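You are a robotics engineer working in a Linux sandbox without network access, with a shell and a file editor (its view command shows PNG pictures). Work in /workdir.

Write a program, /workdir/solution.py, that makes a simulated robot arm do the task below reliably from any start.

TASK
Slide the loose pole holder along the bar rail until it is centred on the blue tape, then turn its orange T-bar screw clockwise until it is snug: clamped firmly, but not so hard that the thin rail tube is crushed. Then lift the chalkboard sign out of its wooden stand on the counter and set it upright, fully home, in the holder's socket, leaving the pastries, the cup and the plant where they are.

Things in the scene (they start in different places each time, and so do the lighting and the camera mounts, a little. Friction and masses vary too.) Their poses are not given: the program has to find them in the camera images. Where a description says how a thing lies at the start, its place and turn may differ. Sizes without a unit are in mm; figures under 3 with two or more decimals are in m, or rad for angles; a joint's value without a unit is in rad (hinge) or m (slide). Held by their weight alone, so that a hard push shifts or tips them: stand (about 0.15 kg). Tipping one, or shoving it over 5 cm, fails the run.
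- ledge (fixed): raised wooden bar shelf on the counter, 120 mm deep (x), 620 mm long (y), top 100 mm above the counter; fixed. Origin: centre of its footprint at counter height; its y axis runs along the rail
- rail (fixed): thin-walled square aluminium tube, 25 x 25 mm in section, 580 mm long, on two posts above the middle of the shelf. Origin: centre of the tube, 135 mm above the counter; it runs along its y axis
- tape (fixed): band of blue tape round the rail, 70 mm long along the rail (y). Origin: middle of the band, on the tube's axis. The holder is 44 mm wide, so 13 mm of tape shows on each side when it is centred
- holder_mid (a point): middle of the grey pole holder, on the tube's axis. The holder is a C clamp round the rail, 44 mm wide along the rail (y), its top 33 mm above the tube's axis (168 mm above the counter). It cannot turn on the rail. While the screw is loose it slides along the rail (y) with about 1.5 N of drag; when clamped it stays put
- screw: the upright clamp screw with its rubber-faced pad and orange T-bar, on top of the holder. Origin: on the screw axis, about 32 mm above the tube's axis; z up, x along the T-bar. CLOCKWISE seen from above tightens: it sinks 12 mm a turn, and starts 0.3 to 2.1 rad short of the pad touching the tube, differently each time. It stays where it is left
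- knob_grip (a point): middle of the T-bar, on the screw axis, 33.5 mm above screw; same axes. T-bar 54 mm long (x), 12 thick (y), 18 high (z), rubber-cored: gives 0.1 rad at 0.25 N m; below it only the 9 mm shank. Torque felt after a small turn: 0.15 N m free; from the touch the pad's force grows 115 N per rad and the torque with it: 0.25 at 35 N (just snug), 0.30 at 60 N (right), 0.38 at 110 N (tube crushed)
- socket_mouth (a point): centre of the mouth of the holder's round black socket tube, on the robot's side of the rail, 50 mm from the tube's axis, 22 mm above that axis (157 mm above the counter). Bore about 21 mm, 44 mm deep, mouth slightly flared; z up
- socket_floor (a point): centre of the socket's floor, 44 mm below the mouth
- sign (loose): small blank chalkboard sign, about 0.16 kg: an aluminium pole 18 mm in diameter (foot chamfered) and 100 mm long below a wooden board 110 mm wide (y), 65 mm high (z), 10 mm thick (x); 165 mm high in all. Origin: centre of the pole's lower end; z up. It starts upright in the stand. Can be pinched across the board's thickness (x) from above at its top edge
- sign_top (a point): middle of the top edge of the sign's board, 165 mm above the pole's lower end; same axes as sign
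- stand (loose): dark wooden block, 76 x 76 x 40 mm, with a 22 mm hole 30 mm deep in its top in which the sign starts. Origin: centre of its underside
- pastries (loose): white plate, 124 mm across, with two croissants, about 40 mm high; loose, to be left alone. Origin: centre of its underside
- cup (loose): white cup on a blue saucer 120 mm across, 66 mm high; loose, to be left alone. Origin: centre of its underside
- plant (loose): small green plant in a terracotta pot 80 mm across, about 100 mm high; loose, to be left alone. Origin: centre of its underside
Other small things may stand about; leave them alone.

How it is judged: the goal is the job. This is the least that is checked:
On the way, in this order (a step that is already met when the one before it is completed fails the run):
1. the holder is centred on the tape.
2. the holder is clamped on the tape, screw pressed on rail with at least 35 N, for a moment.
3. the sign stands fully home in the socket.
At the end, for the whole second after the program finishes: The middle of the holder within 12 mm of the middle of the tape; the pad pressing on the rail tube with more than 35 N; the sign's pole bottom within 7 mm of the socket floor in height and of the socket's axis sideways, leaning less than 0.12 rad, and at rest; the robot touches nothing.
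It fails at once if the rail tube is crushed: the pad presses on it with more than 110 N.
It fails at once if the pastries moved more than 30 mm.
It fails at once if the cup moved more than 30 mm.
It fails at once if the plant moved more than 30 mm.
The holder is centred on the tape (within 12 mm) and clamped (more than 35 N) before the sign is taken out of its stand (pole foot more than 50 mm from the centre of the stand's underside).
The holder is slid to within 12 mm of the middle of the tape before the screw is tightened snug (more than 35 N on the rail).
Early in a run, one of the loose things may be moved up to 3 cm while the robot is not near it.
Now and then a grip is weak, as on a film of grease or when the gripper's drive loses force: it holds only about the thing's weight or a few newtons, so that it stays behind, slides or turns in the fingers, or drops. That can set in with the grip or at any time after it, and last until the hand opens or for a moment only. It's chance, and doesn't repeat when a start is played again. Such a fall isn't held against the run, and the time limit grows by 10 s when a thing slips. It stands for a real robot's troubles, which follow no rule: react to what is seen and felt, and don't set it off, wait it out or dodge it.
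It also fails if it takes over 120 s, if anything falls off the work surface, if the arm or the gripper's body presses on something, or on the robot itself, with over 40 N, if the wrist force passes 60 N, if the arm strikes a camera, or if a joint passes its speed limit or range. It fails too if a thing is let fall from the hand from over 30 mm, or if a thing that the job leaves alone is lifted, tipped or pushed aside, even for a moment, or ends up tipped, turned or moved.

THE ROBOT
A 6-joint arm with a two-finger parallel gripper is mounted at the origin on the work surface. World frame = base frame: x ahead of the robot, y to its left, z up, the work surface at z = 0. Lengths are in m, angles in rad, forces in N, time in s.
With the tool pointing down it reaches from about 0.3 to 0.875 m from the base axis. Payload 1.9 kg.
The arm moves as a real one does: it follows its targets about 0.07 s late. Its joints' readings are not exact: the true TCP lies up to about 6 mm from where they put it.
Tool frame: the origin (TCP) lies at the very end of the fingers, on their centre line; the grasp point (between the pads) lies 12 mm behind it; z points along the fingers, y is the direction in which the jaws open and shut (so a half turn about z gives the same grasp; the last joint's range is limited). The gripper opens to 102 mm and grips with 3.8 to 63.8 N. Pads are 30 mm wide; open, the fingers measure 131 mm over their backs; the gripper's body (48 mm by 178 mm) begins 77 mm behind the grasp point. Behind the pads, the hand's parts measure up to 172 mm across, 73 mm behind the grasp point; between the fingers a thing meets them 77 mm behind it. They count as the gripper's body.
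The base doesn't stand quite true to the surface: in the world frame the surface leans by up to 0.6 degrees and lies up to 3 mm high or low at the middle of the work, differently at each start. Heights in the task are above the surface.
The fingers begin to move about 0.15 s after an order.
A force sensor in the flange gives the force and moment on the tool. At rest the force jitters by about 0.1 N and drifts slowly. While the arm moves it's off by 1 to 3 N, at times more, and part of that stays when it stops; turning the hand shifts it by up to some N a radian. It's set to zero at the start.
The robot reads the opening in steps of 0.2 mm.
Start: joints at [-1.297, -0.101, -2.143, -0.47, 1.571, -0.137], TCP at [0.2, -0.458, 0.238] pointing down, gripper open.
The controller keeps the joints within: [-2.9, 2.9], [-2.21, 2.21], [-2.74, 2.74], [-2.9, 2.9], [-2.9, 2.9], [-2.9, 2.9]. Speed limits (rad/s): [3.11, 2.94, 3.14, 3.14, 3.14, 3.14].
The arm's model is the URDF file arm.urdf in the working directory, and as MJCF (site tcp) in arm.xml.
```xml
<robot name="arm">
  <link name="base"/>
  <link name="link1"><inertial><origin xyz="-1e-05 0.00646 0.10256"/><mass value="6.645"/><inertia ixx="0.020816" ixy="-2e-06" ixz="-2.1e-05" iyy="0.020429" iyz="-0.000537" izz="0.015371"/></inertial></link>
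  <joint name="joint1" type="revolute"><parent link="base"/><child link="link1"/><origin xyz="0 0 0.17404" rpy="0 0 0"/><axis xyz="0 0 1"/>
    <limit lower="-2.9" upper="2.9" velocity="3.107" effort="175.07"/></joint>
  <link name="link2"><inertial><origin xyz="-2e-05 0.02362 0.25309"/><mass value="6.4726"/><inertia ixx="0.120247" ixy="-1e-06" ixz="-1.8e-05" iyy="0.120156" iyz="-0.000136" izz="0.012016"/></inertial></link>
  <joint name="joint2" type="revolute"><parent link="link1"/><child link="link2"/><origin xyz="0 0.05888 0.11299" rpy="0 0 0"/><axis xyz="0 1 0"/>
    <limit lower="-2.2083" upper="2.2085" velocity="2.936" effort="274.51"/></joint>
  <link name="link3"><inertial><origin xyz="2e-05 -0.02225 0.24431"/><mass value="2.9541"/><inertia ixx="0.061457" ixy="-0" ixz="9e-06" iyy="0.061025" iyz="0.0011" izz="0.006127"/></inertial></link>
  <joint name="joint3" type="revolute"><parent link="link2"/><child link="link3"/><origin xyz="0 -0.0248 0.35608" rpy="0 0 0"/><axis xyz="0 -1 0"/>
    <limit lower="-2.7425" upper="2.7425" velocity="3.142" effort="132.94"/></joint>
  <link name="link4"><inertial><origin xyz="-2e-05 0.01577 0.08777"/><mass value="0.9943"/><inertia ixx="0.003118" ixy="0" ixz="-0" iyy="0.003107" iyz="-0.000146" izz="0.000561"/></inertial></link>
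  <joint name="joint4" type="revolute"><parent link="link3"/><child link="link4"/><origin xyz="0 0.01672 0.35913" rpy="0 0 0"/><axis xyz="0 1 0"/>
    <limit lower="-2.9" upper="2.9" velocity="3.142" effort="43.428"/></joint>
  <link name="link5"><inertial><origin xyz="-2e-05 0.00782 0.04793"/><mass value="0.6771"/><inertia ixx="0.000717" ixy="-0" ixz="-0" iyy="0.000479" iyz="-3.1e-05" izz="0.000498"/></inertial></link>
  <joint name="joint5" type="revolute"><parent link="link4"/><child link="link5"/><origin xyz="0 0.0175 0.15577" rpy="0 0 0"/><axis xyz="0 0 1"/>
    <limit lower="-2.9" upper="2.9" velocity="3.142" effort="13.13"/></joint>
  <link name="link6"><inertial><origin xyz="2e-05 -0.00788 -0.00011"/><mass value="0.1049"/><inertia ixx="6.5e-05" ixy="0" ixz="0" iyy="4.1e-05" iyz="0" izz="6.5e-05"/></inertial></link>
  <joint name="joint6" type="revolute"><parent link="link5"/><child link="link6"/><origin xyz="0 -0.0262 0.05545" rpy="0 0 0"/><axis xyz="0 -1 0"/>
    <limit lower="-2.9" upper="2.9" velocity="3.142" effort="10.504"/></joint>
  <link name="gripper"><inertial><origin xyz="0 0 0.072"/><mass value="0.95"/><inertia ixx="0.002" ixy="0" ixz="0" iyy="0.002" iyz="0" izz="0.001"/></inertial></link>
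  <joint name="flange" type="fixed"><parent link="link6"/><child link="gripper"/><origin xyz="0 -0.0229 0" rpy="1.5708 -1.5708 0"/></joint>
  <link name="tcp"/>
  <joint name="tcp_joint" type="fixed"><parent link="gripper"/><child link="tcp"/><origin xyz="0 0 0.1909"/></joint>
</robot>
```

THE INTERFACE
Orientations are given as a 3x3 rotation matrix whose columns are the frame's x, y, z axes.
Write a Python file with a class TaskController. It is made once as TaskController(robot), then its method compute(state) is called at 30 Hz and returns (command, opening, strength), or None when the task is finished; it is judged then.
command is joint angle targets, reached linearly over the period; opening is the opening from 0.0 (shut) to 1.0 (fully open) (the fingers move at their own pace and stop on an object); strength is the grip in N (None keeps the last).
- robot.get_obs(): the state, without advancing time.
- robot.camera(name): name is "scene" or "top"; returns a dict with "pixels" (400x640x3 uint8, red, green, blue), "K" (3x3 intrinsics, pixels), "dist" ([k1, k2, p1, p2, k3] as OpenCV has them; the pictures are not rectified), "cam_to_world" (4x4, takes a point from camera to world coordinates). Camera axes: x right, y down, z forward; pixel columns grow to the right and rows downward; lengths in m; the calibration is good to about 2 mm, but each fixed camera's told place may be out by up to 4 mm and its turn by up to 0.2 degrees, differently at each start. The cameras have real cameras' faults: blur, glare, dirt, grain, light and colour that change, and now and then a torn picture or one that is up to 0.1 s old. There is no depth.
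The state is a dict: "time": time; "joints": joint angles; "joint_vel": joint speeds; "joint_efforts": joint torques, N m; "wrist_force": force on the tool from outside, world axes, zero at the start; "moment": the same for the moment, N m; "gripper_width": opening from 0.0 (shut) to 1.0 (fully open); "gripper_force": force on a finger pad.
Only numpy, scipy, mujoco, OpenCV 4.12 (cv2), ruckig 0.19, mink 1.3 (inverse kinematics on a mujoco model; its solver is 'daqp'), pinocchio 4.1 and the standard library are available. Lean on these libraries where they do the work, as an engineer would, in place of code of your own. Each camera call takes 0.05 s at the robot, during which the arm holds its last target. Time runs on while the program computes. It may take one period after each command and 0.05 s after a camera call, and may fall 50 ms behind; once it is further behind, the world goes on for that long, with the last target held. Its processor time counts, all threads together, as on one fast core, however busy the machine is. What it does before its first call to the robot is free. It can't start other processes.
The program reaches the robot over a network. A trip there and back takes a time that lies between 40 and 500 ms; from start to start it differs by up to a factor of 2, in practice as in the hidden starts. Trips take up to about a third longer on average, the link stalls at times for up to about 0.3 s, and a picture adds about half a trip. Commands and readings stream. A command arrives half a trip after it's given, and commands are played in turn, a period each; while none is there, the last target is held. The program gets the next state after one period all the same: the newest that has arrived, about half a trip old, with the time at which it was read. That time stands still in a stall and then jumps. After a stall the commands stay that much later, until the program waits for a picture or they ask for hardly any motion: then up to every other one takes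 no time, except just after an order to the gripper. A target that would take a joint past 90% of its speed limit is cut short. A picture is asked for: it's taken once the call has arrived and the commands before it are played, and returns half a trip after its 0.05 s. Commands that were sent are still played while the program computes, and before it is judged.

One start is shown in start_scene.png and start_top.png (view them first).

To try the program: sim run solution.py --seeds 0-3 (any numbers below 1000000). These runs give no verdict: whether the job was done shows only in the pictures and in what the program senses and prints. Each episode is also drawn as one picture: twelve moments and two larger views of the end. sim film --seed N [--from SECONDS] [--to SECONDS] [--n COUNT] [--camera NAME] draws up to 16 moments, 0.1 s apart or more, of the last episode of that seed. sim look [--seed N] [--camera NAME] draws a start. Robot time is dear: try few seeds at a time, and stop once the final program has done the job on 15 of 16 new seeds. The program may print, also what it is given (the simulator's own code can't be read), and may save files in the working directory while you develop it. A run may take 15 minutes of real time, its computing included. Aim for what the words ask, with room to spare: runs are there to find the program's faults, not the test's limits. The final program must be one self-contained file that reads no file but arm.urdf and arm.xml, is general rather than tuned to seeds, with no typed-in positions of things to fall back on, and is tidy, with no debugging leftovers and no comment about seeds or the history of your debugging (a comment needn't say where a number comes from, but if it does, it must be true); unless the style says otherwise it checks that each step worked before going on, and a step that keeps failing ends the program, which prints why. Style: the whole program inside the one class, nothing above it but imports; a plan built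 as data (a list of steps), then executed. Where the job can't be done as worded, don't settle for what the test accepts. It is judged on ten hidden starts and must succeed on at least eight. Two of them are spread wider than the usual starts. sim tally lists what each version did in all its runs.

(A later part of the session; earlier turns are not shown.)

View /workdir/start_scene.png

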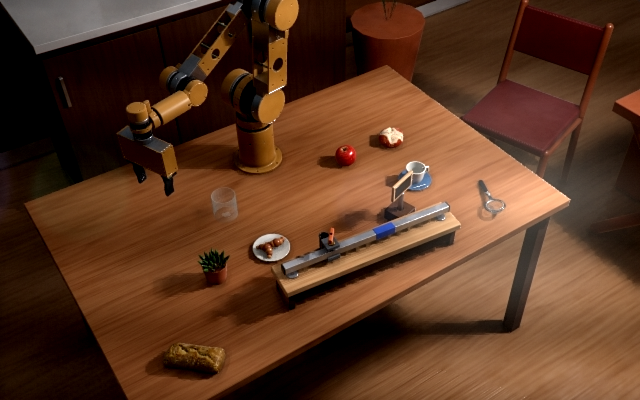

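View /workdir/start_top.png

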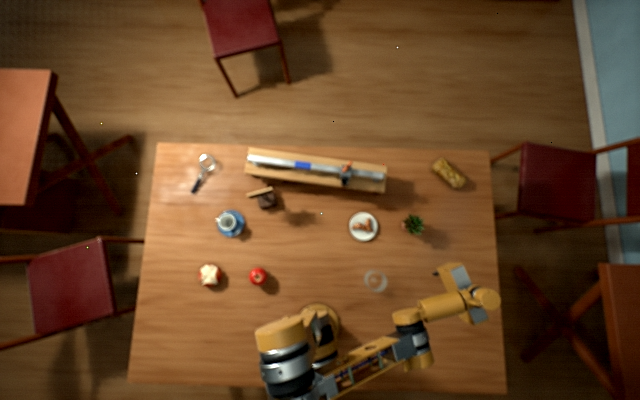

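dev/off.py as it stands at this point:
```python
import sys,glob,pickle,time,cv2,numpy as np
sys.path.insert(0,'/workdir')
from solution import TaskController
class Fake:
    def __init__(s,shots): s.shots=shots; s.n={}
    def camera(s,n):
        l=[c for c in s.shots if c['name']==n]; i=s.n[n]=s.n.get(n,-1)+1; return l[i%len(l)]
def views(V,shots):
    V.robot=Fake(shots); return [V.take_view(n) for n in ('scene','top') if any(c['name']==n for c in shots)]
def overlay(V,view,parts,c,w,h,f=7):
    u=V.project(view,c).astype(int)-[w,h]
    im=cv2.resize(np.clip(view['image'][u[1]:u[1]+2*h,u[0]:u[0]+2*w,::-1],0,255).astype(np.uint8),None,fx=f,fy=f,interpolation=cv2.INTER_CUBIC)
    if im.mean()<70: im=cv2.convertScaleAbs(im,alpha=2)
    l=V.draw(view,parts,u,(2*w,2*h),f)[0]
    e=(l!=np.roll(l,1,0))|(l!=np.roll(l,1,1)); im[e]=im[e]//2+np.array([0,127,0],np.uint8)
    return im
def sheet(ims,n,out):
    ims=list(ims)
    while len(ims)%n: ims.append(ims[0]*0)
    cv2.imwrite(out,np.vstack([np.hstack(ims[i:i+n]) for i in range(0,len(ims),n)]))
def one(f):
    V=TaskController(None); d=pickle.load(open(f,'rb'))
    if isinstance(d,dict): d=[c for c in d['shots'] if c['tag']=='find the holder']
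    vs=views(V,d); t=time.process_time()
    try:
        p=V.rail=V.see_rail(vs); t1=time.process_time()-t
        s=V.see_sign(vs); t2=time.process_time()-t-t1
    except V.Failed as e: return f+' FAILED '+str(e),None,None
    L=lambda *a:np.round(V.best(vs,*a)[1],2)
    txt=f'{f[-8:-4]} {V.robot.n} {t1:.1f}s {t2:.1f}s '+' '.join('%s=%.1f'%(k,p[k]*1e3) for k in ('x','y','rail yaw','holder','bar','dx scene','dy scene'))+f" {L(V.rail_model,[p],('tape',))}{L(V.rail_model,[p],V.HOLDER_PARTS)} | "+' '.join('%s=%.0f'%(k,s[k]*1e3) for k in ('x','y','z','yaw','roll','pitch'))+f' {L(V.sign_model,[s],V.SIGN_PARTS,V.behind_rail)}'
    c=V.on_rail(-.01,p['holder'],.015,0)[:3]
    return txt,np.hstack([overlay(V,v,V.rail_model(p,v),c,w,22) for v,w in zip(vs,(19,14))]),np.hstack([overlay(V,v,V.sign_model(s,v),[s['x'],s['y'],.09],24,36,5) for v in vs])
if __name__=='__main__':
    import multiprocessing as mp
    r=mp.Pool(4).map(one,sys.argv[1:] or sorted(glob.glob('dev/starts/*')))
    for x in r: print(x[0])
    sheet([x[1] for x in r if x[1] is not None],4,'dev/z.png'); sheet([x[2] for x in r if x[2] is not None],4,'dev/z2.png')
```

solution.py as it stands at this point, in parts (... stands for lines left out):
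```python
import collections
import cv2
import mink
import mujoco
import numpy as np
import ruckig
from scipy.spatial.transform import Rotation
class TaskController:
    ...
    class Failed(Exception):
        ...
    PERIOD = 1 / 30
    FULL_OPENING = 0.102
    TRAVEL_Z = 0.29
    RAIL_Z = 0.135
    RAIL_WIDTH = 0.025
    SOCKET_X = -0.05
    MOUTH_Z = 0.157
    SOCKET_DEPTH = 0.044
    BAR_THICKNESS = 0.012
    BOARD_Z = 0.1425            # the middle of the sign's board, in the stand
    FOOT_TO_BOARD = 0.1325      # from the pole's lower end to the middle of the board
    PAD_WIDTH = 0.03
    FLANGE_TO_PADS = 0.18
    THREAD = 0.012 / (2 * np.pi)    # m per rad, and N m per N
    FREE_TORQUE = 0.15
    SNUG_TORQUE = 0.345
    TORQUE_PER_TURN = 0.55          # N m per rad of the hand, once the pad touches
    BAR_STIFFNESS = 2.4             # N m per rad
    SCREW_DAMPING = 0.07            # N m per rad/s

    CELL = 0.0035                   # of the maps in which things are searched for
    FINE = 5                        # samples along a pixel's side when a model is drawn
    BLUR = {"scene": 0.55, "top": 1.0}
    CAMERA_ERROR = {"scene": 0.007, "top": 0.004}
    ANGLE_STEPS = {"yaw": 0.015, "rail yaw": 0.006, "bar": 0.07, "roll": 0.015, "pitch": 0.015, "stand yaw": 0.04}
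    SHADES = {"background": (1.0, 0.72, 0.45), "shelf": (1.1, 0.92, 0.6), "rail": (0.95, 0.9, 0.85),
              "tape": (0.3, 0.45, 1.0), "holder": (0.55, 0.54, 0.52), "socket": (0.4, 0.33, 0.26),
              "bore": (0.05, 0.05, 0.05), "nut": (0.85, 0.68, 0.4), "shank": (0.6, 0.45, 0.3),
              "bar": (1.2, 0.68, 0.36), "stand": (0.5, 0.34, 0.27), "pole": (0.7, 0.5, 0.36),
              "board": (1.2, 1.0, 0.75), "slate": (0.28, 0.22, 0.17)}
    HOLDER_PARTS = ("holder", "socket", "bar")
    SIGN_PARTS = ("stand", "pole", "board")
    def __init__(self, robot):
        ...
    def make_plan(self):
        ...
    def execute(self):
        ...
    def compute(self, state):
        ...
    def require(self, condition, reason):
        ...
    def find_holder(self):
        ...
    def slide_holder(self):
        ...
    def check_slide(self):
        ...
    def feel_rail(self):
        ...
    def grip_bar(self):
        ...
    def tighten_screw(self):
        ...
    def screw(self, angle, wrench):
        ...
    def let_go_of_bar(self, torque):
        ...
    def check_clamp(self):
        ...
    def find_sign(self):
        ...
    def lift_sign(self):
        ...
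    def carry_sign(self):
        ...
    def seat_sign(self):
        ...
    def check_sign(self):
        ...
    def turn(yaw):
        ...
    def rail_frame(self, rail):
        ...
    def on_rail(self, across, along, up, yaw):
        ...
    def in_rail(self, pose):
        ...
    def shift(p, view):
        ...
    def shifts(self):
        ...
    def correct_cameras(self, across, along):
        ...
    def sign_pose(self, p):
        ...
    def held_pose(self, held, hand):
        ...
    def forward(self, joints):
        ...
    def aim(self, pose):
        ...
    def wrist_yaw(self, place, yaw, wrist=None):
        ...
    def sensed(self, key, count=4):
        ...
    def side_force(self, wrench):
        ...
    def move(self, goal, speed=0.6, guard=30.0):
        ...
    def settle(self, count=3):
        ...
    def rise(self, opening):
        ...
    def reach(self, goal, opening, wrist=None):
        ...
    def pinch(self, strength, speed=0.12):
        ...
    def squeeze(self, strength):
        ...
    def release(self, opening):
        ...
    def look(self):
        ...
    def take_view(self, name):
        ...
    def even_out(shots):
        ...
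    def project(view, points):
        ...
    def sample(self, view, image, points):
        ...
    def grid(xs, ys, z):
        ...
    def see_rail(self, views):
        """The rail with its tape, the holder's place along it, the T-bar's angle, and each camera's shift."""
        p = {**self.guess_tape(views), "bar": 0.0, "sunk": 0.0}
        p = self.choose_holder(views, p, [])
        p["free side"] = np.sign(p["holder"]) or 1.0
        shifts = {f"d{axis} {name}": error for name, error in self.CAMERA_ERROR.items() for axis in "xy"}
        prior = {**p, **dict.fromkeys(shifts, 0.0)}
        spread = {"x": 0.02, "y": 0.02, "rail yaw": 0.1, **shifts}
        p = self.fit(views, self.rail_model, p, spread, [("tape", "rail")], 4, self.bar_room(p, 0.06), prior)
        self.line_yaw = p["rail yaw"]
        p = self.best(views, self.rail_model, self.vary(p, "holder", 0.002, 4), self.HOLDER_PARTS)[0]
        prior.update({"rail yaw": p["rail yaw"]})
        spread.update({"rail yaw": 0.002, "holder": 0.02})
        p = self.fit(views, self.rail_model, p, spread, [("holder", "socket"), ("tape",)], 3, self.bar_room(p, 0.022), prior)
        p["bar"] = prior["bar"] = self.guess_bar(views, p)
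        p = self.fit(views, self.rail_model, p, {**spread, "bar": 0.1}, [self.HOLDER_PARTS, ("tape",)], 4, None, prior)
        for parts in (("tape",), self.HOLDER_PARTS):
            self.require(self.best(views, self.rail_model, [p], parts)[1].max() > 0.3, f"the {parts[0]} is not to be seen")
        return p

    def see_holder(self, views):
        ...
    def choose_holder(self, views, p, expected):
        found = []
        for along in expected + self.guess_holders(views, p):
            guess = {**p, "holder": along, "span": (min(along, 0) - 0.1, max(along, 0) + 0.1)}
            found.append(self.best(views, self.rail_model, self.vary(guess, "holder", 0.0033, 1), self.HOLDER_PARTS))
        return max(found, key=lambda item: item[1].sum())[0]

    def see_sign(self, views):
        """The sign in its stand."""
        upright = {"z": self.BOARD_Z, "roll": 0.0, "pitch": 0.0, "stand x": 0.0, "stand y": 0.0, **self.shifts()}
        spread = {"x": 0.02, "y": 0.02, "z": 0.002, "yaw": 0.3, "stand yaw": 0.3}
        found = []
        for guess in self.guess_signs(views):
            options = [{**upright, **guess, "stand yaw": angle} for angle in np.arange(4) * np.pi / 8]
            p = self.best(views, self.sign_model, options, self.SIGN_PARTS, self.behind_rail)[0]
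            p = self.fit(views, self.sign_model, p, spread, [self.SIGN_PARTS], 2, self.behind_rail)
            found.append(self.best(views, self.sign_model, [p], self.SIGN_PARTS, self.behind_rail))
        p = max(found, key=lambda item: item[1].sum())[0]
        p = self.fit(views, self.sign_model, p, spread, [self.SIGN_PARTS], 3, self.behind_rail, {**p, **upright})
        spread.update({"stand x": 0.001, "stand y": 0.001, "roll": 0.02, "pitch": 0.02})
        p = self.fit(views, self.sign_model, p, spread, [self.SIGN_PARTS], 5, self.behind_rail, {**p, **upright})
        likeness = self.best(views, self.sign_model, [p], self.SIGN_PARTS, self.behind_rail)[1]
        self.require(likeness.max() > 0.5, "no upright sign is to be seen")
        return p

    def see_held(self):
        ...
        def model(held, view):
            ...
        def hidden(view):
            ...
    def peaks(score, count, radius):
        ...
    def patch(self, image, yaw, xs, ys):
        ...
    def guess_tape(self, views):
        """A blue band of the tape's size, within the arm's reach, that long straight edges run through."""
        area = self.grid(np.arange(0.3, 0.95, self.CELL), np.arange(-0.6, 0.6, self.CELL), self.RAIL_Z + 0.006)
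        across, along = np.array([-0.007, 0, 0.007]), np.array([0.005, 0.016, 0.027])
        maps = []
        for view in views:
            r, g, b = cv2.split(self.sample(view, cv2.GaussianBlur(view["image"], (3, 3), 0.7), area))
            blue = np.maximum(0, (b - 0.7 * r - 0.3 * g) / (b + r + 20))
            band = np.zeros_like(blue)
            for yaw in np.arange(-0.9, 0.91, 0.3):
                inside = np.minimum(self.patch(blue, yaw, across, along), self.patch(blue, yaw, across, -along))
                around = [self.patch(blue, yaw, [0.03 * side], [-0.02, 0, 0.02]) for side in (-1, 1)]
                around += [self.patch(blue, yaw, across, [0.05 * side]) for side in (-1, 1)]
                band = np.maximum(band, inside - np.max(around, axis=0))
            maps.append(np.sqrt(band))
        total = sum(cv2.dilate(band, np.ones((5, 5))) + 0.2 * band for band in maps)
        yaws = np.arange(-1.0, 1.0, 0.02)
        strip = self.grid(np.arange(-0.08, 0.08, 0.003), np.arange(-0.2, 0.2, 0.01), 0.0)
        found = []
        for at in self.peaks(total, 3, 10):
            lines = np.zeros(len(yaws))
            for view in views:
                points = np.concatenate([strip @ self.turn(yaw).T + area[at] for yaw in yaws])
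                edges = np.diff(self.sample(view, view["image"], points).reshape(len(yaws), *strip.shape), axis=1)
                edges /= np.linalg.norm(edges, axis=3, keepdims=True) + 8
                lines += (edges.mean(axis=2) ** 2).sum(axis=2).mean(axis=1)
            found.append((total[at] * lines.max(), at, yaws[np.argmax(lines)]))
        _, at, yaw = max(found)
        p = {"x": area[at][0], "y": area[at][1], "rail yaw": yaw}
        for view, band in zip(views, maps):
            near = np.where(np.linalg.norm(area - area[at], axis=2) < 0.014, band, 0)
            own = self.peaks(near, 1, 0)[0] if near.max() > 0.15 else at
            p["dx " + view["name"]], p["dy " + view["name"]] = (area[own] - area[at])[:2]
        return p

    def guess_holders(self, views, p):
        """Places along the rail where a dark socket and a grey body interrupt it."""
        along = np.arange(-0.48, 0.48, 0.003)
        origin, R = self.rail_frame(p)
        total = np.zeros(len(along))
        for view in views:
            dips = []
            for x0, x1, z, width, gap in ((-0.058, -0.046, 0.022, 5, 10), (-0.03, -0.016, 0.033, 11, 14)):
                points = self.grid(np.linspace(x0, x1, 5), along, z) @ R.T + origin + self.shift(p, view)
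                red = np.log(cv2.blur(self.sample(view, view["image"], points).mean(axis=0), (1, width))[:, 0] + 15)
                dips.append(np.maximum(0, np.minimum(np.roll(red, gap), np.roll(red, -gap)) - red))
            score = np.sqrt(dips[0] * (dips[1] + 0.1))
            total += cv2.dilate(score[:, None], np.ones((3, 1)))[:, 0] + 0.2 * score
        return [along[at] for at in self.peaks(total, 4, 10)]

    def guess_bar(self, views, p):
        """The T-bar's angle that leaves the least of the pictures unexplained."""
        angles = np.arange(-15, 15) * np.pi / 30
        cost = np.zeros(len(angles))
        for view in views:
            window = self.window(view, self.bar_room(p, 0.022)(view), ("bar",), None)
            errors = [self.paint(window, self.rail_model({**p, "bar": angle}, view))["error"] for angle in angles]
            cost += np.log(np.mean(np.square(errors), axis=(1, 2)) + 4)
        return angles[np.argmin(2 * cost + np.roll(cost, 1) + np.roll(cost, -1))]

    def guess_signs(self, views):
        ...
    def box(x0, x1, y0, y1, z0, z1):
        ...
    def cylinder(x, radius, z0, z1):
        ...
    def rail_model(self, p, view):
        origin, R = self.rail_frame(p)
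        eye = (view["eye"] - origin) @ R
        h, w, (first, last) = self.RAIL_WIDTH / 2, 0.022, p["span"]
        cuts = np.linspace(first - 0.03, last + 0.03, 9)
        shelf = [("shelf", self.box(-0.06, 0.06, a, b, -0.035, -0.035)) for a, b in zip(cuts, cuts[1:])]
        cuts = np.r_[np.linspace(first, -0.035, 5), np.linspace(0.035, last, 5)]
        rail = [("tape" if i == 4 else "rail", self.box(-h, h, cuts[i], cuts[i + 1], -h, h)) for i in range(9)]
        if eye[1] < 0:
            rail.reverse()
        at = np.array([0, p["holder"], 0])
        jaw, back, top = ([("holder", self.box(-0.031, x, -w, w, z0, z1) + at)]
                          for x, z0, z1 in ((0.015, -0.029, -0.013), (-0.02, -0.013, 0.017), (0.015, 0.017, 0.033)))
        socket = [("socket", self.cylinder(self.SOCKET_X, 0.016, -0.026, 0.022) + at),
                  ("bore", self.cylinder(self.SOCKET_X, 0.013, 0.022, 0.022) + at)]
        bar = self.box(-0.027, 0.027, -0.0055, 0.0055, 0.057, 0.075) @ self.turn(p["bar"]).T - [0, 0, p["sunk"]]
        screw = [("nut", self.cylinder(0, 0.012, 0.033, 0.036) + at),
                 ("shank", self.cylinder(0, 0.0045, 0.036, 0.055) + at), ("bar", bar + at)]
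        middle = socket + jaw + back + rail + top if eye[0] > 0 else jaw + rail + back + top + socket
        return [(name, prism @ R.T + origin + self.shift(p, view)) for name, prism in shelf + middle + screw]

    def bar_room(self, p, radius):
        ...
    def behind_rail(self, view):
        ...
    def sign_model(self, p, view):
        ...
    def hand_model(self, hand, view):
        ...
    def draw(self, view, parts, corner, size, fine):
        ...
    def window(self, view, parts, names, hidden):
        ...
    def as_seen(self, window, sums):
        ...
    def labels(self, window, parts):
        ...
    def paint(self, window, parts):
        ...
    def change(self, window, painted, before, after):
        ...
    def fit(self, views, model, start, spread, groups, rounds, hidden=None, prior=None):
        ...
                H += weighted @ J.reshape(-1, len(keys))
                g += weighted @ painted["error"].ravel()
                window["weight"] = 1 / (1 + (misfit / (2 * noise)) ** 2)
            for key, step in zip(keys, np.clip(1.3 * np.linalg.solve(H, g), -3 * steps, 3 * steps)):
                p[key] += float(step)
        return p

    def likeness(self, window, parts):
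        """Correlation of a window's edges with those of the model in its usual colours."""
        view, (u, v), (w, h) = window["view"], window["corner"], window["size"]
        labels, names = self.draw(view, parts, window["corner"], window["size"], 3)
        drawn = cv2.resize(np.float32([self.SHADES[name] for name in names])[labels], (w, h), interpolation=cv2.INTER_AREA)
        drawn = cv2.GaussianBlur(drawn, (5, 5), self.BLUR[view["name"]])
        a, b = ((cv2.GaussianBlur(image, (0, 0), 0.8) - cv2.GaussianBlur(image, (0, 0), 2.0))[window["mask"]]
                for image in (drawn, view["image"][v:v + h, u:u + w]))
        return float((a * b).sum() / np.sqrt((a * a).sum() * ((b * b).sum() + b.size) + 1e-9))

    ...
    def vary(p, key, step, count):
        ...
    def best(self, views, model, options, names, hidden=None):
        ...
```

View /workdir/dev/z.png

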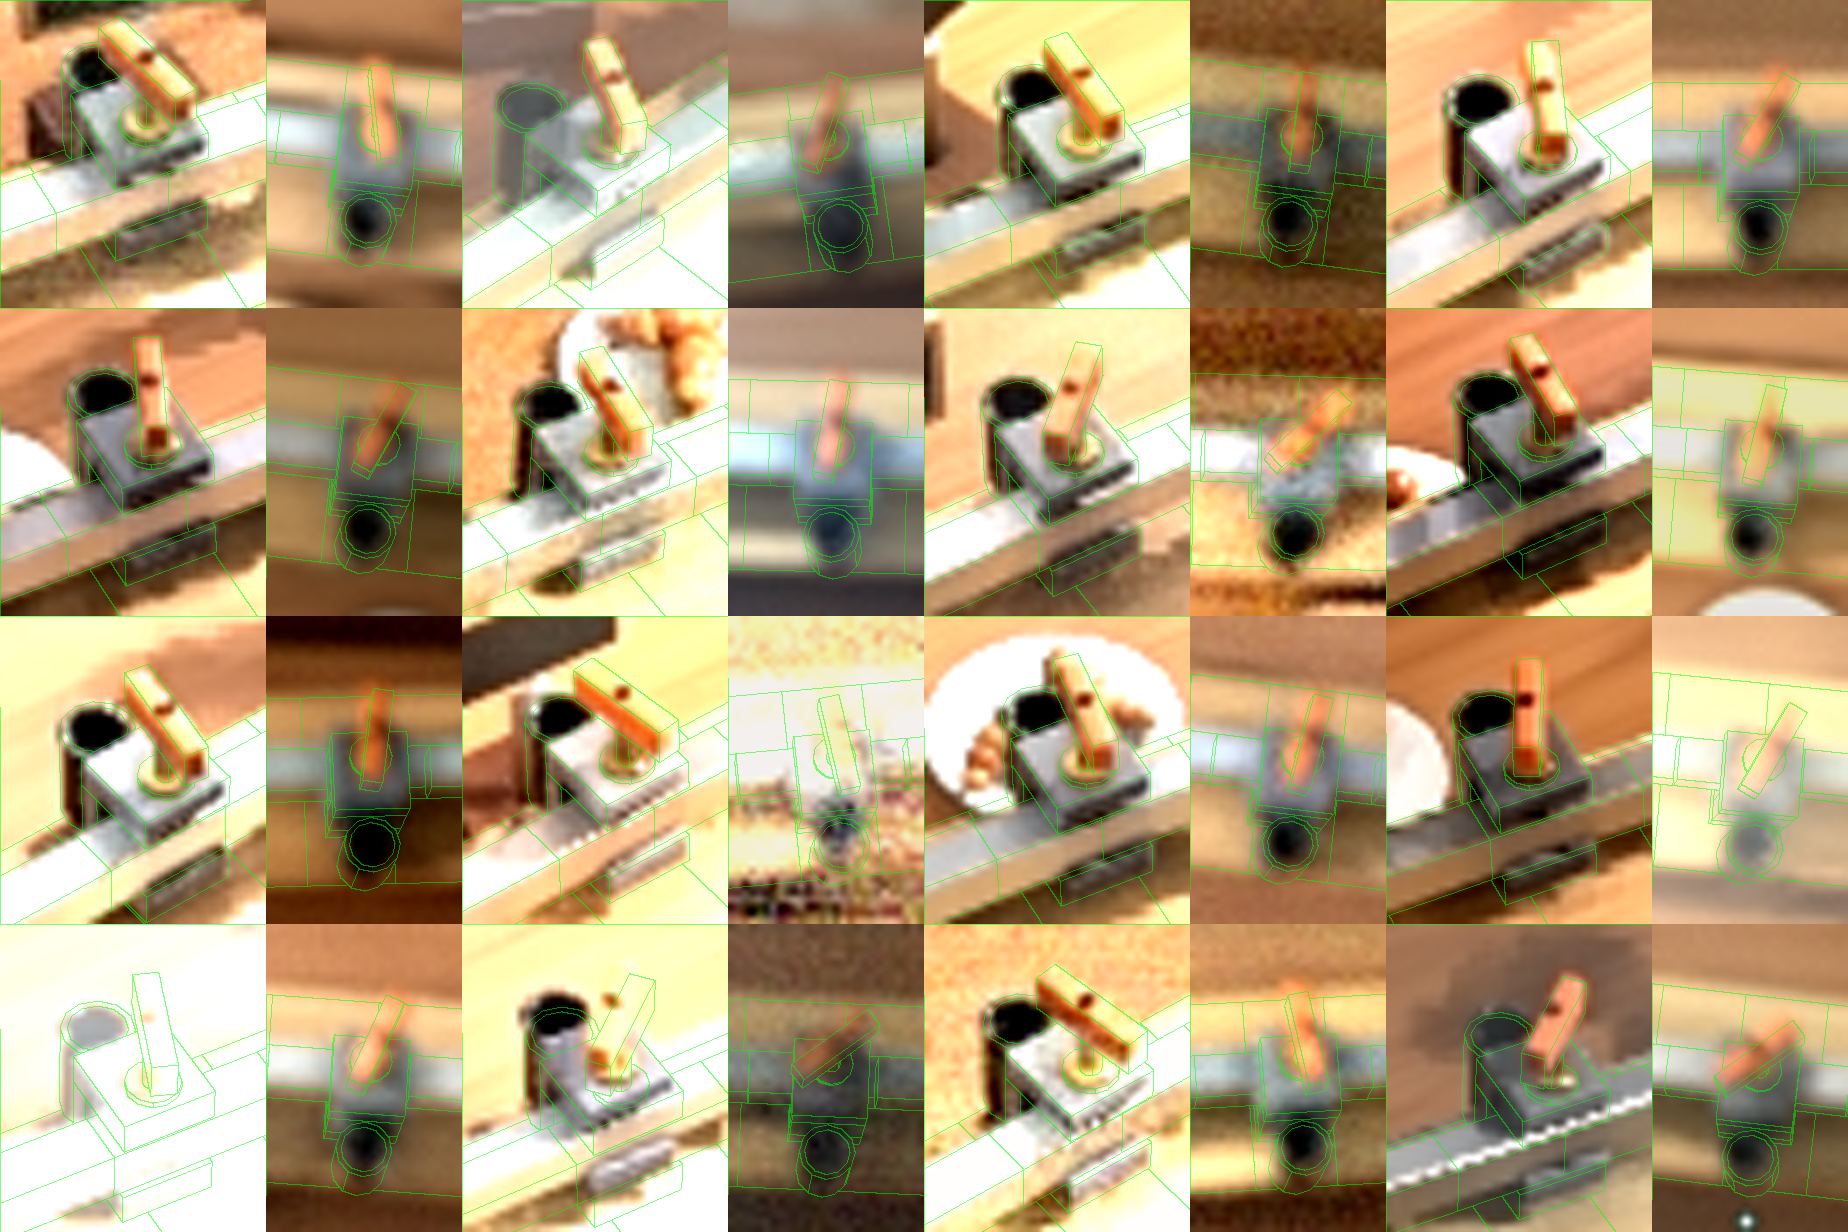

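```bash
cd /workdir; python3 - <<'E'
s=open('solution.py').read()
a=s.index('        p = {**self.guess_tape(views), "bar"'); b=s.index('        p["bar"] = prior["bar"]')
s=s[:a]+'''        p = self.choose_holder(views, {**self.guess_tape(views), "slope": 0.0, "bar": 0.0, "sunk": 0.0}, [])
        p["free side"] = np.sign(p["holder"]) or 1.0
        p["rail yaw"] = self.guess_yaw(views, self.rail_frame(p), p["holder"] / 2, np.arange(-0.03, 0.031, 0.003))[0]
        for view in views:
            for step, count in ((0.003, 3), (0.0015, 1)):
                options = [option for row in self.vary(p, "dx " + view["name"], step, count)
                           for option in self.vary(row, "dy " + view["name"], step, count)]
                p = self.best([view], self.rail_model, options, ("holder", "socket"), self.bar_room(p, 0.018))[0]
        along = self.turn(p["rail yaw"])[:, 1]
        options = [{**p, "x": p["x"] + d * along[0], "y": p["y"] + d * along[1], "holder": p["holder"] - d}
                   for d in np.arange(-0.01, 0.011, 0.002)]
        p = self.best(views, self.rail_model, options, ("tape",))[0]
        shifts = {f"d{axis} {name}": error for name, error in self.CAMERA_ERROR.items() for axis in "xy"}
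        prior = {**p, **dict.fromkeys(shifts, 0.0)}
        spread = {"x": 0.02, "y": 0.02, "rail yaw": 0.002, "slope": 0.004, "holder": 0.02, **shifts}
        self.line_yaw = p["rail yaw"]
        p = self.fit(views, self.rail_model, p, spread, [("holder", "socket"), ("tape",)], 3, self.bar_room(p, 0.022), prior)
'''+s[b:]
a=s.index('        yaws = np.arange(-1.0, 1.0, 0.02)'); b=s.index('        _, at, yaw = max(found)')
s=s[:a]+'''        found = []
        for at in self.peaks(total, 3, 10):
            yaw, lines = self.guess_yaw(views, (area[at], np.eye(3)), 0.0, np.arange(-1.0, 1.0, 0.02))
            found.append((total[at] * lines, at, yaw))
'''+s[b:]
s=s.replace('''    def guess_holders(''','''    def guess_yaw(self, views, frame, along, turns):
        """The direction of the straight edges round a place in `frame`, and how clear they are."""
        origin, R = frame
        strip = self.grid(np.arange(-0.08, 0.08, 0.003), np.arange(-0.22, 0.22, 0.008), 0.0)
        points = np.concatenate([strip @ (R @ self.turn(turn)).T + origin + along * R[:, 1] for turn in turns])
        lines = np.zeros(len(turns))
        for view in views:
            edges = np.diff(self.sample(view, view["image"], points).reshape(len(turns), *strip.shape), axis=1)
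            edges /= np.linalg.norm(edges, axis=3, keepdims=True) + 8
            lines += (edges.mean(axis=2) ** 2).sum(axis=2).mean(axis=1)
        return np.arctan2(R[1, 0], R[0, 0]) + turns[np.argmax(lines)], lines.max()

    def guess_holders(''')
s=s.replace('''        return [(name, prism @ R.T + origin + self.shift(p, view)) for name, prism in shelf + middle + screw]''','''        R[2, 1] = p["slope"]
        return [(name, prism @ R.T + origin + self.shift(p, view)) for name, prism in shelf + middle + screw]''')
s=s.replace('"rail yaw": 0.006,','"rail yaw": 0.006, "slope": 0.006,')
open('solution.py','w').write(s)
E
sed -i "s/'rail yaw','holder','bar','dx scene'/'rail yaw','slope','holder','bar','dx scene'/; s/{V.robot.n} /{V.line_yaw:.3f} /" dev/off.py
export OMP_NUM_THREADS=1 OPENBLAS_NUM_THREADS=1; python3 dev/off.py
```

View /workdir/dev/z.png

```text
/s00 -0.117 1.6s 1.0s x=665.8 y=24.4 rail yaw=-119.8 slope=-2.2 holder=-147.1 bar=207.6 dx scene=-12.8 dy scene=7.6 [0.51 0.68][0.47 0.62] | x=539 y=-59 z=142 yaw=-285 roll=-12 pitch=-11 [0.59 0.7 ]
/s01 0.109 2.0s 1.0s x=660.8 y=237.8 rail yaw=113.1 slope=2.6 holder=-153.1 bar=-448.7 dx scene=1.1 dy scene=-6.0 [0.64 0.66][0.18 0.51] | x=438 y=209 z=140 yaw=-323 roll=-4 pitch=45 [0.87 0.63]
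/s02 -0.088 1.7s 0.9s x=633.1 y=94.5 rail yaw=-89.9 slope=-2.4 holder=-155.5 bar=-21.6 dx scene=-2.9 dy scene=5.5 [0.43 0.81][0.51 0.56] | x=476 y=-58 z=144 yaw=336 roll=11 pitch=18 [0.79 0.72]
/s03 0.020 1.8s 1.0s x=692.6 y=108.1 rail yaw=19.7 slope=3.8 holder=-207.5 bar=-549.0 dx scene=3.6 dy scene=-0.1 [0.36 0.72][0.48 0.53] | x=492 y=227 z=144 yaw=214 roll=-8 pitch=1 [0.63 0.66]
/s04 -0.100 1.6s 1.0s x=622.1 y=41.4 rail yaw=-101.3 slope=-3.0 holder=-161.8 bar=-407.0 dx scene=-3.8 dy scene=3.9 [0.52 0.85][0.47 0.67] | x=424 y=141 z=147 yaw=226 roll=-10 pitch=21 [0.71 0.74]
/s05 -0.054 1.9s 1.1s x=629.6 y=160.3 rail yaw=-53.2 slope=6.7 holder=-123.7 bar=-140.7 dx scene=1.4 dy scene=-3.1 [0.73 0.37][0.41 0.45] | x=389 y=-259 z=146 yaw=169 roll=4 pitch=34 [0.82 0.63]
/s06 -0.020 1.8s 1.0s x=624.8 y=65.4 rail yaw=-21.3 slope=-2.5 holder=-248.1 bar=-807.7 dx scene=1.1 dy scene=-1.2 [0.29 0.69][0.55 0.58] | x=517 y=-245 z=144 yaw=12 roll=-8 pitch=20 [0.57 0.55]
/s07 -0.063 1.8s 1.1s x=540.7 y=169.8 rail yaw=-61.4 slope=7.5 holder=-227.7 bar=-180.9 dx scene=-2.3 dy scene=6.0 [0.33 0.72][0.38 0.56] | x=369 y=252 z=145 yaw=-10 roll=-5 pitch=13 [0.49 0.63]
/s08 0.066 1.7s 1.0s x=684.7 y=67.4 rail yaw=64.2 slope=1.7 holder=-178.5 bar=-163.6 dx scene=9.1 dy scene=-0.5 [0.32 0.85][0.48 0.61] | x=480 y=211 z=139 yaw=-507 roll=-0 pitch=14 [0.61 0.68]
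/s09 0.066 1.6s 1.0s x=576.0 y=54.0 rail yaw=67.0 slope=1.0 holder=-144.2 bar=128.6 dx scene=-8.0 dy scene=2.5 [0.63 0.02][0.42 0.43] | x=463 y=-69 z=138 yaw=-6 roll=-5 pitch=16 [0.85 0.53]
/s10 -0.083 2.0s 1.1s x=619.0 y=-37.7 rail yaw=-89.1 slope=-3.0 holder=-135.0 bar=-151.4 dx scene=5.5 dy scene=4.2 [0.54 0.75][0.45 0.63] | x=478 y=284 z=147 yaw=801 roll=5 pitch=6 [-0.01  0.59]
/s11 -0.114 1.7s 0.9s x=513.7 y=50.9 rail yaw=-111.4 slope=3.1 holder=-230.4 bar=-374.2 dx scene=3.1 dy scene=-3.4 [0.39 0.54][0.61 0.53] | x=369 y=227 z=149 yaw=-16 roll=-18 pitch=2 [0.71 0.01]
dev/starts/s12.pkl FAILED the tape is not to be seen
/s13 -0.057 1.7s 1.0s x=692.6 y=152.0 rail yaw=-59.2 slope=2.7 holder=-234.7 bar=-859.7 dx scene=4.0 dy scene=-2.6 [0.49 0.44][0.58 0.48] | x=397 y=-326 z=146 yaw=239 roll=-4 pitch=21 [0.81 0.72]
/s14 0.086 1.6s 1.0s x=670.6 y=21.7 rail yaw=88.6 slope=-0.9 holder=-147.6 bar=142.5 dx scene=2.0 dy scene=3.1 [0.67 0.43][0.42 0.47] | x=514 y=259 z=145 yaw=87 roll=-1 pitch=15 [0.64 0.59]
/s15 -0.106 1.5s 1.1s x=556.0 y=161.0 rail yaw=-105.0 slope=4.6 holder=-158.5 bar=-885.7 dx scene=0.1 dy scene=-7.4 [0.39 0.21][0.1  0.42] | x=430 y=207 z=134 yaw=291 roll=-41 pitch=19 [0.51 0.6 ]
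```

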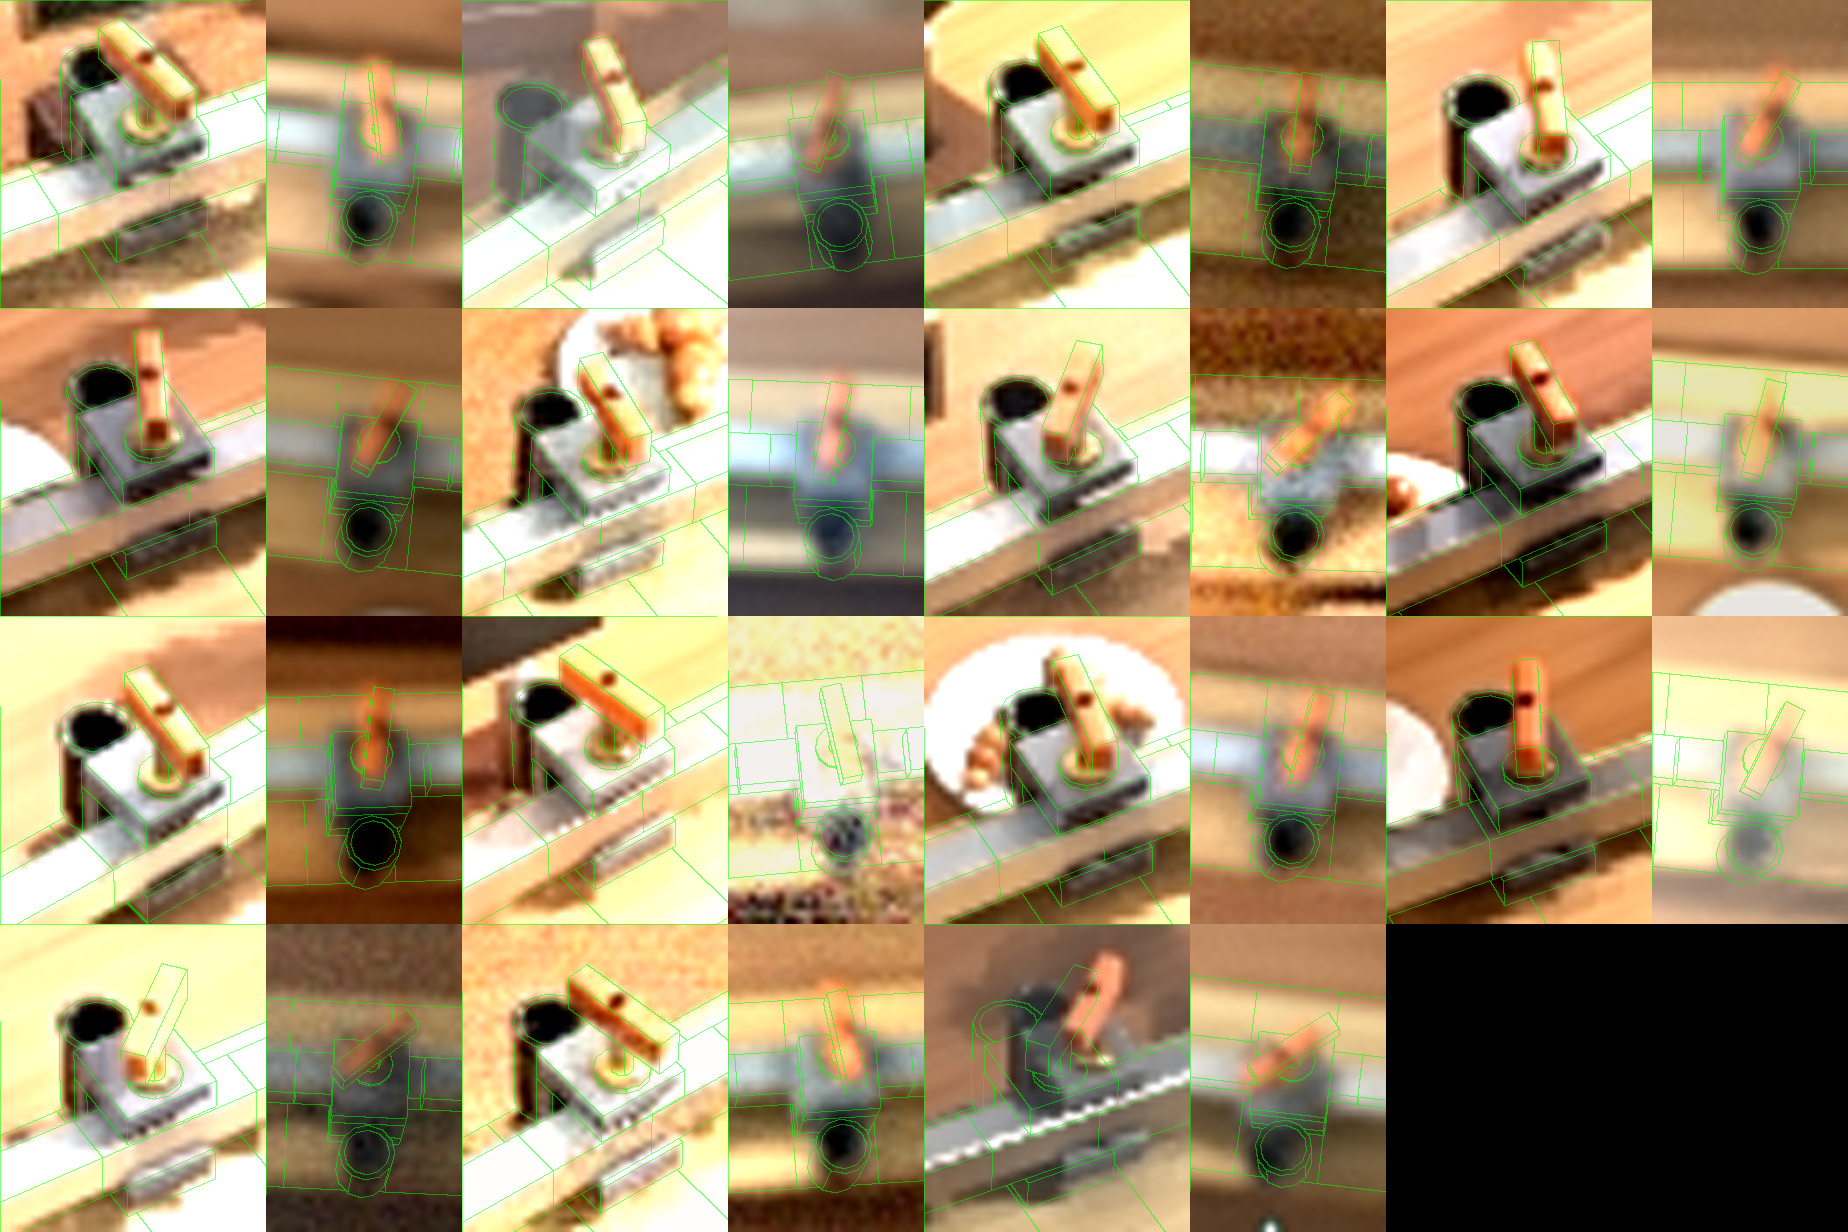

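```bash
cd /workdir; python3 - <<'E'
s=open('solution.py').read()
a=s.index('        for view in views:\n            for step, count in ((0.003, 3)'); b=s.index('        shifts = {f"d{axis} {name}"')
s=s[:a]+'''        groups, bar_room = [("holder", "socket"), ("tape",)], self.bar_room(p, 0.02)
        for _ in range(2):
            for view in views:
                options = [option for row in self.vary(p, "dx " + view["name"], 0.002, 2)
                           for option in self.vary(row, "dy " + view["name"], 0.002, 2)]
                p = options[np.argmin(self.misfits([view], self.rail_model, options, groups, bar_room))]
            options = self.vary(p, "holder", 0.002, 3)
            p = options[np.argmin(self.misfits(views, self.rail_model, options, groups[:1], bar_room))]
'''+s[b:]
s=s.replace('spread, [("holder", "socket"), ("tape",)], 3, self.bar_room(p, 0.022), prior)','spread, groups, 3, self.bar_room(p, 0.02), prior)')
s=s.replace('"rail yaw": 0.002, "slope"','"rail yaw": 0.004, "slope"')
a=s.index('        cost = np.zeros(len(angles))'); b=s.index('        return angles[np.argmin(2')
s=s[:a]+'''        cost = self.misfits(views, self.rail_model, [{**p, "bar": angle} for angle in angles], [("bar",)])
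'''+s[b:]
s=s.replace('''    def likeness(self''','''    def misfits(self, views, model, options, groups, hidden=None):
        """For each of several parameter sets, how much of the views it leaves unexplained with free colours."""
        cost = np.zeros(len(options))
        for view in views:
            models = [model(p, view) for p in options]
            for names in groups:
                window = self.window(view, sum(models, []), names, hidden)
                if len(window["seen"]) > 20:
                    cost += [np.log(np.mean(self.paint(window, parts)["error"] ** 2) + 4) for parts in models]
        return cost

    def likeness(self''')
s=s.replace('''        strip = self.grid(np.arange(-0.08, 0.08, 0.003), np.arange(-0.22, 0.22, 0.008), 0.0)''','''        strip = self.grid(np.arange(-0.06, 0.061, 0.003), np.arange(-0.22, 0.22, 0.008), -0.035)''')
s=s.replace("keepdims=True) + 8","keepdims=True) + 25")
s=s.replace('''        """The direction of the straight edges round a place in `frame`, and how clear they are."""''','''        """The direction of the straight edges over the shelf near a place in `frame`, and how clear they are."""''')
s=s.replace('''            lines += (edges.mean(axis=2) ** 2).sum(axis=2).mean(axis=1)
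''','''            lines += (edges.mean(axis=2) ** 2).sum(axis=2).mean(axis=1)
            if len(turns) < 30: self.dbg = getattr(self, 'dbg', []) + [round(np.arctan2(R[1, 0], R[0, 0]) + turns[np.argmax((edges.mean(axis=2) ** 2).sum(axis=2).mean(axis=1))], 3).item()]
''')
s=s.replace('''[1].max() > 0.3, f"the {parts[0]}''','''[1].max() > 0.2, f"the {parts[0]}''')
open('solution.py','w').write(s)
E
sed -i "s/{V.line_yaw:.3f} /{V.dbg}{V.line_yaw:.3f} /" dev/off.py
export OMP_NUM_THREADS=1 OPENBLAS_NUM_THREADS=1; python3 dev/off.py
```

View /workdir/dev/z.png

```text
/s00 [-0.114, -0.12]-0.117 1.8s 0.9s x=666.1 y=24.4 rail yaw=-124.0 slope=-0.6 holder=-146.9 bar=208.5 dx scene=-12.8 dy scene=7.4 [0.5  0.69][0.46 0.63] | x=539 y=-59 z=143 yaw=-285 roll=-13 pitch=-9 [0.59 0.69]
/s01 [0.109, 0.109]0.109 1.8s 0.9s x=659.0 y=238.9 rail yaw=122.2 slope=-3.8 holder=-154.2 bar=-462.5 dx scene=2.3 dy scene=-6.8 [0.66 0.72][0.17 0.52] | x=438 y=209 z=142 yaw=-321 roll=-4 pitch=48 [0.87 0.67]
/s02 [-0.089, -0.101]-0.089 1.9s 0.9s x=638.8 y=92.4 rail yaw=-100.2 slope=-1.3 holder=-155.7 bar=-40.4 dx scene=14.3 dy scene=-0.6 [0.28 0.82][-0.28  0.54] | x=481 y=-60 z=146 yaw=341 roll=12 pitch=29 [-0.17  0.64]
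/s03 [0.023, 0.017]0.023 1.9s 0.9s x=692.6 y=108.1 rail yaw=19.8 slope=3.1 holder=-207.2 bar=-533.6 dx scene=3.7 dy scene=-0.3 [0.35 0.72][0.48 0.53] | x=491 y=228 z=144 yaw=214 roll=-7 pitch=-0 [0.63 0.67]
/s04 [-0.1, -0.109]-0.100 1.6s 0.9s x=622.2 y=41.3 rail yaw=-105.5 slope=1.2 holder=-161.7 bar=-382.2 dx scene=-4.0 dy scene=4.0 [0.52 0.85][0.47 0.66] | x=424 y=141 z=147 yaw=228 roll=-12 pitch=21 [0.71 0.75]
/s05 [-0.039, -0.06]-0.054 1.8s 1.1s x=629.1 y=160.2 rail yaw=-50.4 slope=6.8 holder=-123.5 bar=-138.8 dx scene=1.7 dy scene=-3.2 [0.74 0.36][0.41 0.44] | x=389 y=-259 z=146 yaw=168 roll=6 pitch=32 [0.82 0.66]
/s06 [-0.02, -0.029]-0.023 1.8s 1.0s x=625.0 y=65.4 rail yaw=-22.9 slope=-1.4 holder=-248.0 bar=-802.6 dx scene=1.0 dy scene=-1.3 [0.29 0.7 ][0.55 0.58] | x=517 y=-245 z=144 yaw=10 roll=-11 pitch=20 [0.58 0.55]
/s07 [-0.054, -0.066]-0.057 1.7s 1.1s x=540.4 y=170.0 rail yaw=-58.5 slope=5.4 holder=-228.1 bar=-178.5 dx scene=-2.2 dy scene=5.7 [0.33 0.7 ][0.36 0.56] | x=368 y=253 z=145 yaw=-13 roll=-2 pitch=16 [0.48 0.65]
/s08 [0.066, 0.063]0.066 1.7s 1.0s x=684.8 y=67.4 rail yaw=64.2 slope=2.5 holder=-178.5 bar=-168.3 dx scene=8.9 dy scene=-0.4 [0.32 0.85][0.48 0.61] | x=480 y=211 z=139 yaw=-509 roll=2 pitch=10 [0.62 0.69]
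/s09 [0.066, 0.066]0.066 1.6s 0.9s x=563.8 y=51.0 rail yaw=68.1 slope=-0.2 holder=-143.1 bar=134.4 dx scene=4.1 dy scene=4.6 [0.62 0.23][0.42 0.12] | x=463 y=-78 z=152 yaw=-13 roll=-2 pitch=10 [0.77 0.45]
/s10 [-0.077, -0.089]-0.080 1.7s 1.0s x=618.9 y=-37.4 rail yaw=-88.0 slope=-3.0 holder=-135.2 bar=-148.7 dx scene=5.5 dy scene=3.6 [0.54 0.75][0.44 0.63] | x=477 y=285 z=147 yaw=802 roll=6 pitch=5 [-0.02  0.6 ]
/s11 [-0.114, -0.117]-0.114 1.6s 0.9s x=513.5 y=50.9 rail yaw=-107.9 slope=-0.2 holder=-230.5 bar=-413.0 dx scene=3.3 dy scene=-3.4 [0.4  0.53][0.61 0.54] | x=369 y=227 z=150 yaw=-16 roll=-17 pitch=3 [0.72 0.05]
/s12 [-0.065, -0.083]-0.083 1.7s 1.0s x=686.8 y=177.8 rail yaw=-90.0 slope=-0.8 holder=-262.0 bar=-600.2 dx scene=9.2 dy scene=-5.0 [0.01 0.35][0.4  0.46] | x=394 y=-187 z=144 yaw=168 roll=-14 pitch=35 [0.75 0.7 ]
/s13 [-0.054, -0.06]-0.057 1.8s 1.0s x=694.7 y=152.6 rail yaw=-58.7 slope=6.4 holder=-240.6 bar=-888.1 dx scene=10.1 dy scene=-7.4 [0.08 0.46][0.02 0.43] | x=398 y=-324 z=153 yaw=240 roll=-7 pitch=31 [0.81 0.71]
/s14 [0.092, 0.092]0.092 1.7s 0.9s x=670.0 y=24.6 rail yaw=92.6 slope=-5.5 holder=-149.1 bar=148.7 dx scene=2.6 dy scene=1.2 [0.65 0.41][0.42 0.44] | x=514 y=260 z=145 yaw=84 roll=4 pitch=9 [0.64 0.61]
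/s15 [-0.103, -0.109]-0.103 1.7s 0.9s x=548.7 y=154.7 rail yaw=-96.3 slope=1.4 holder=-147.9 bar=-833.6 dx scene=8.2 dy scene=1.0 [0.38 0.41][0.21 0.39] | x=431 y=210 z=149 yaw=271 roll=5 pitch=8 [0.74 0.63]
```

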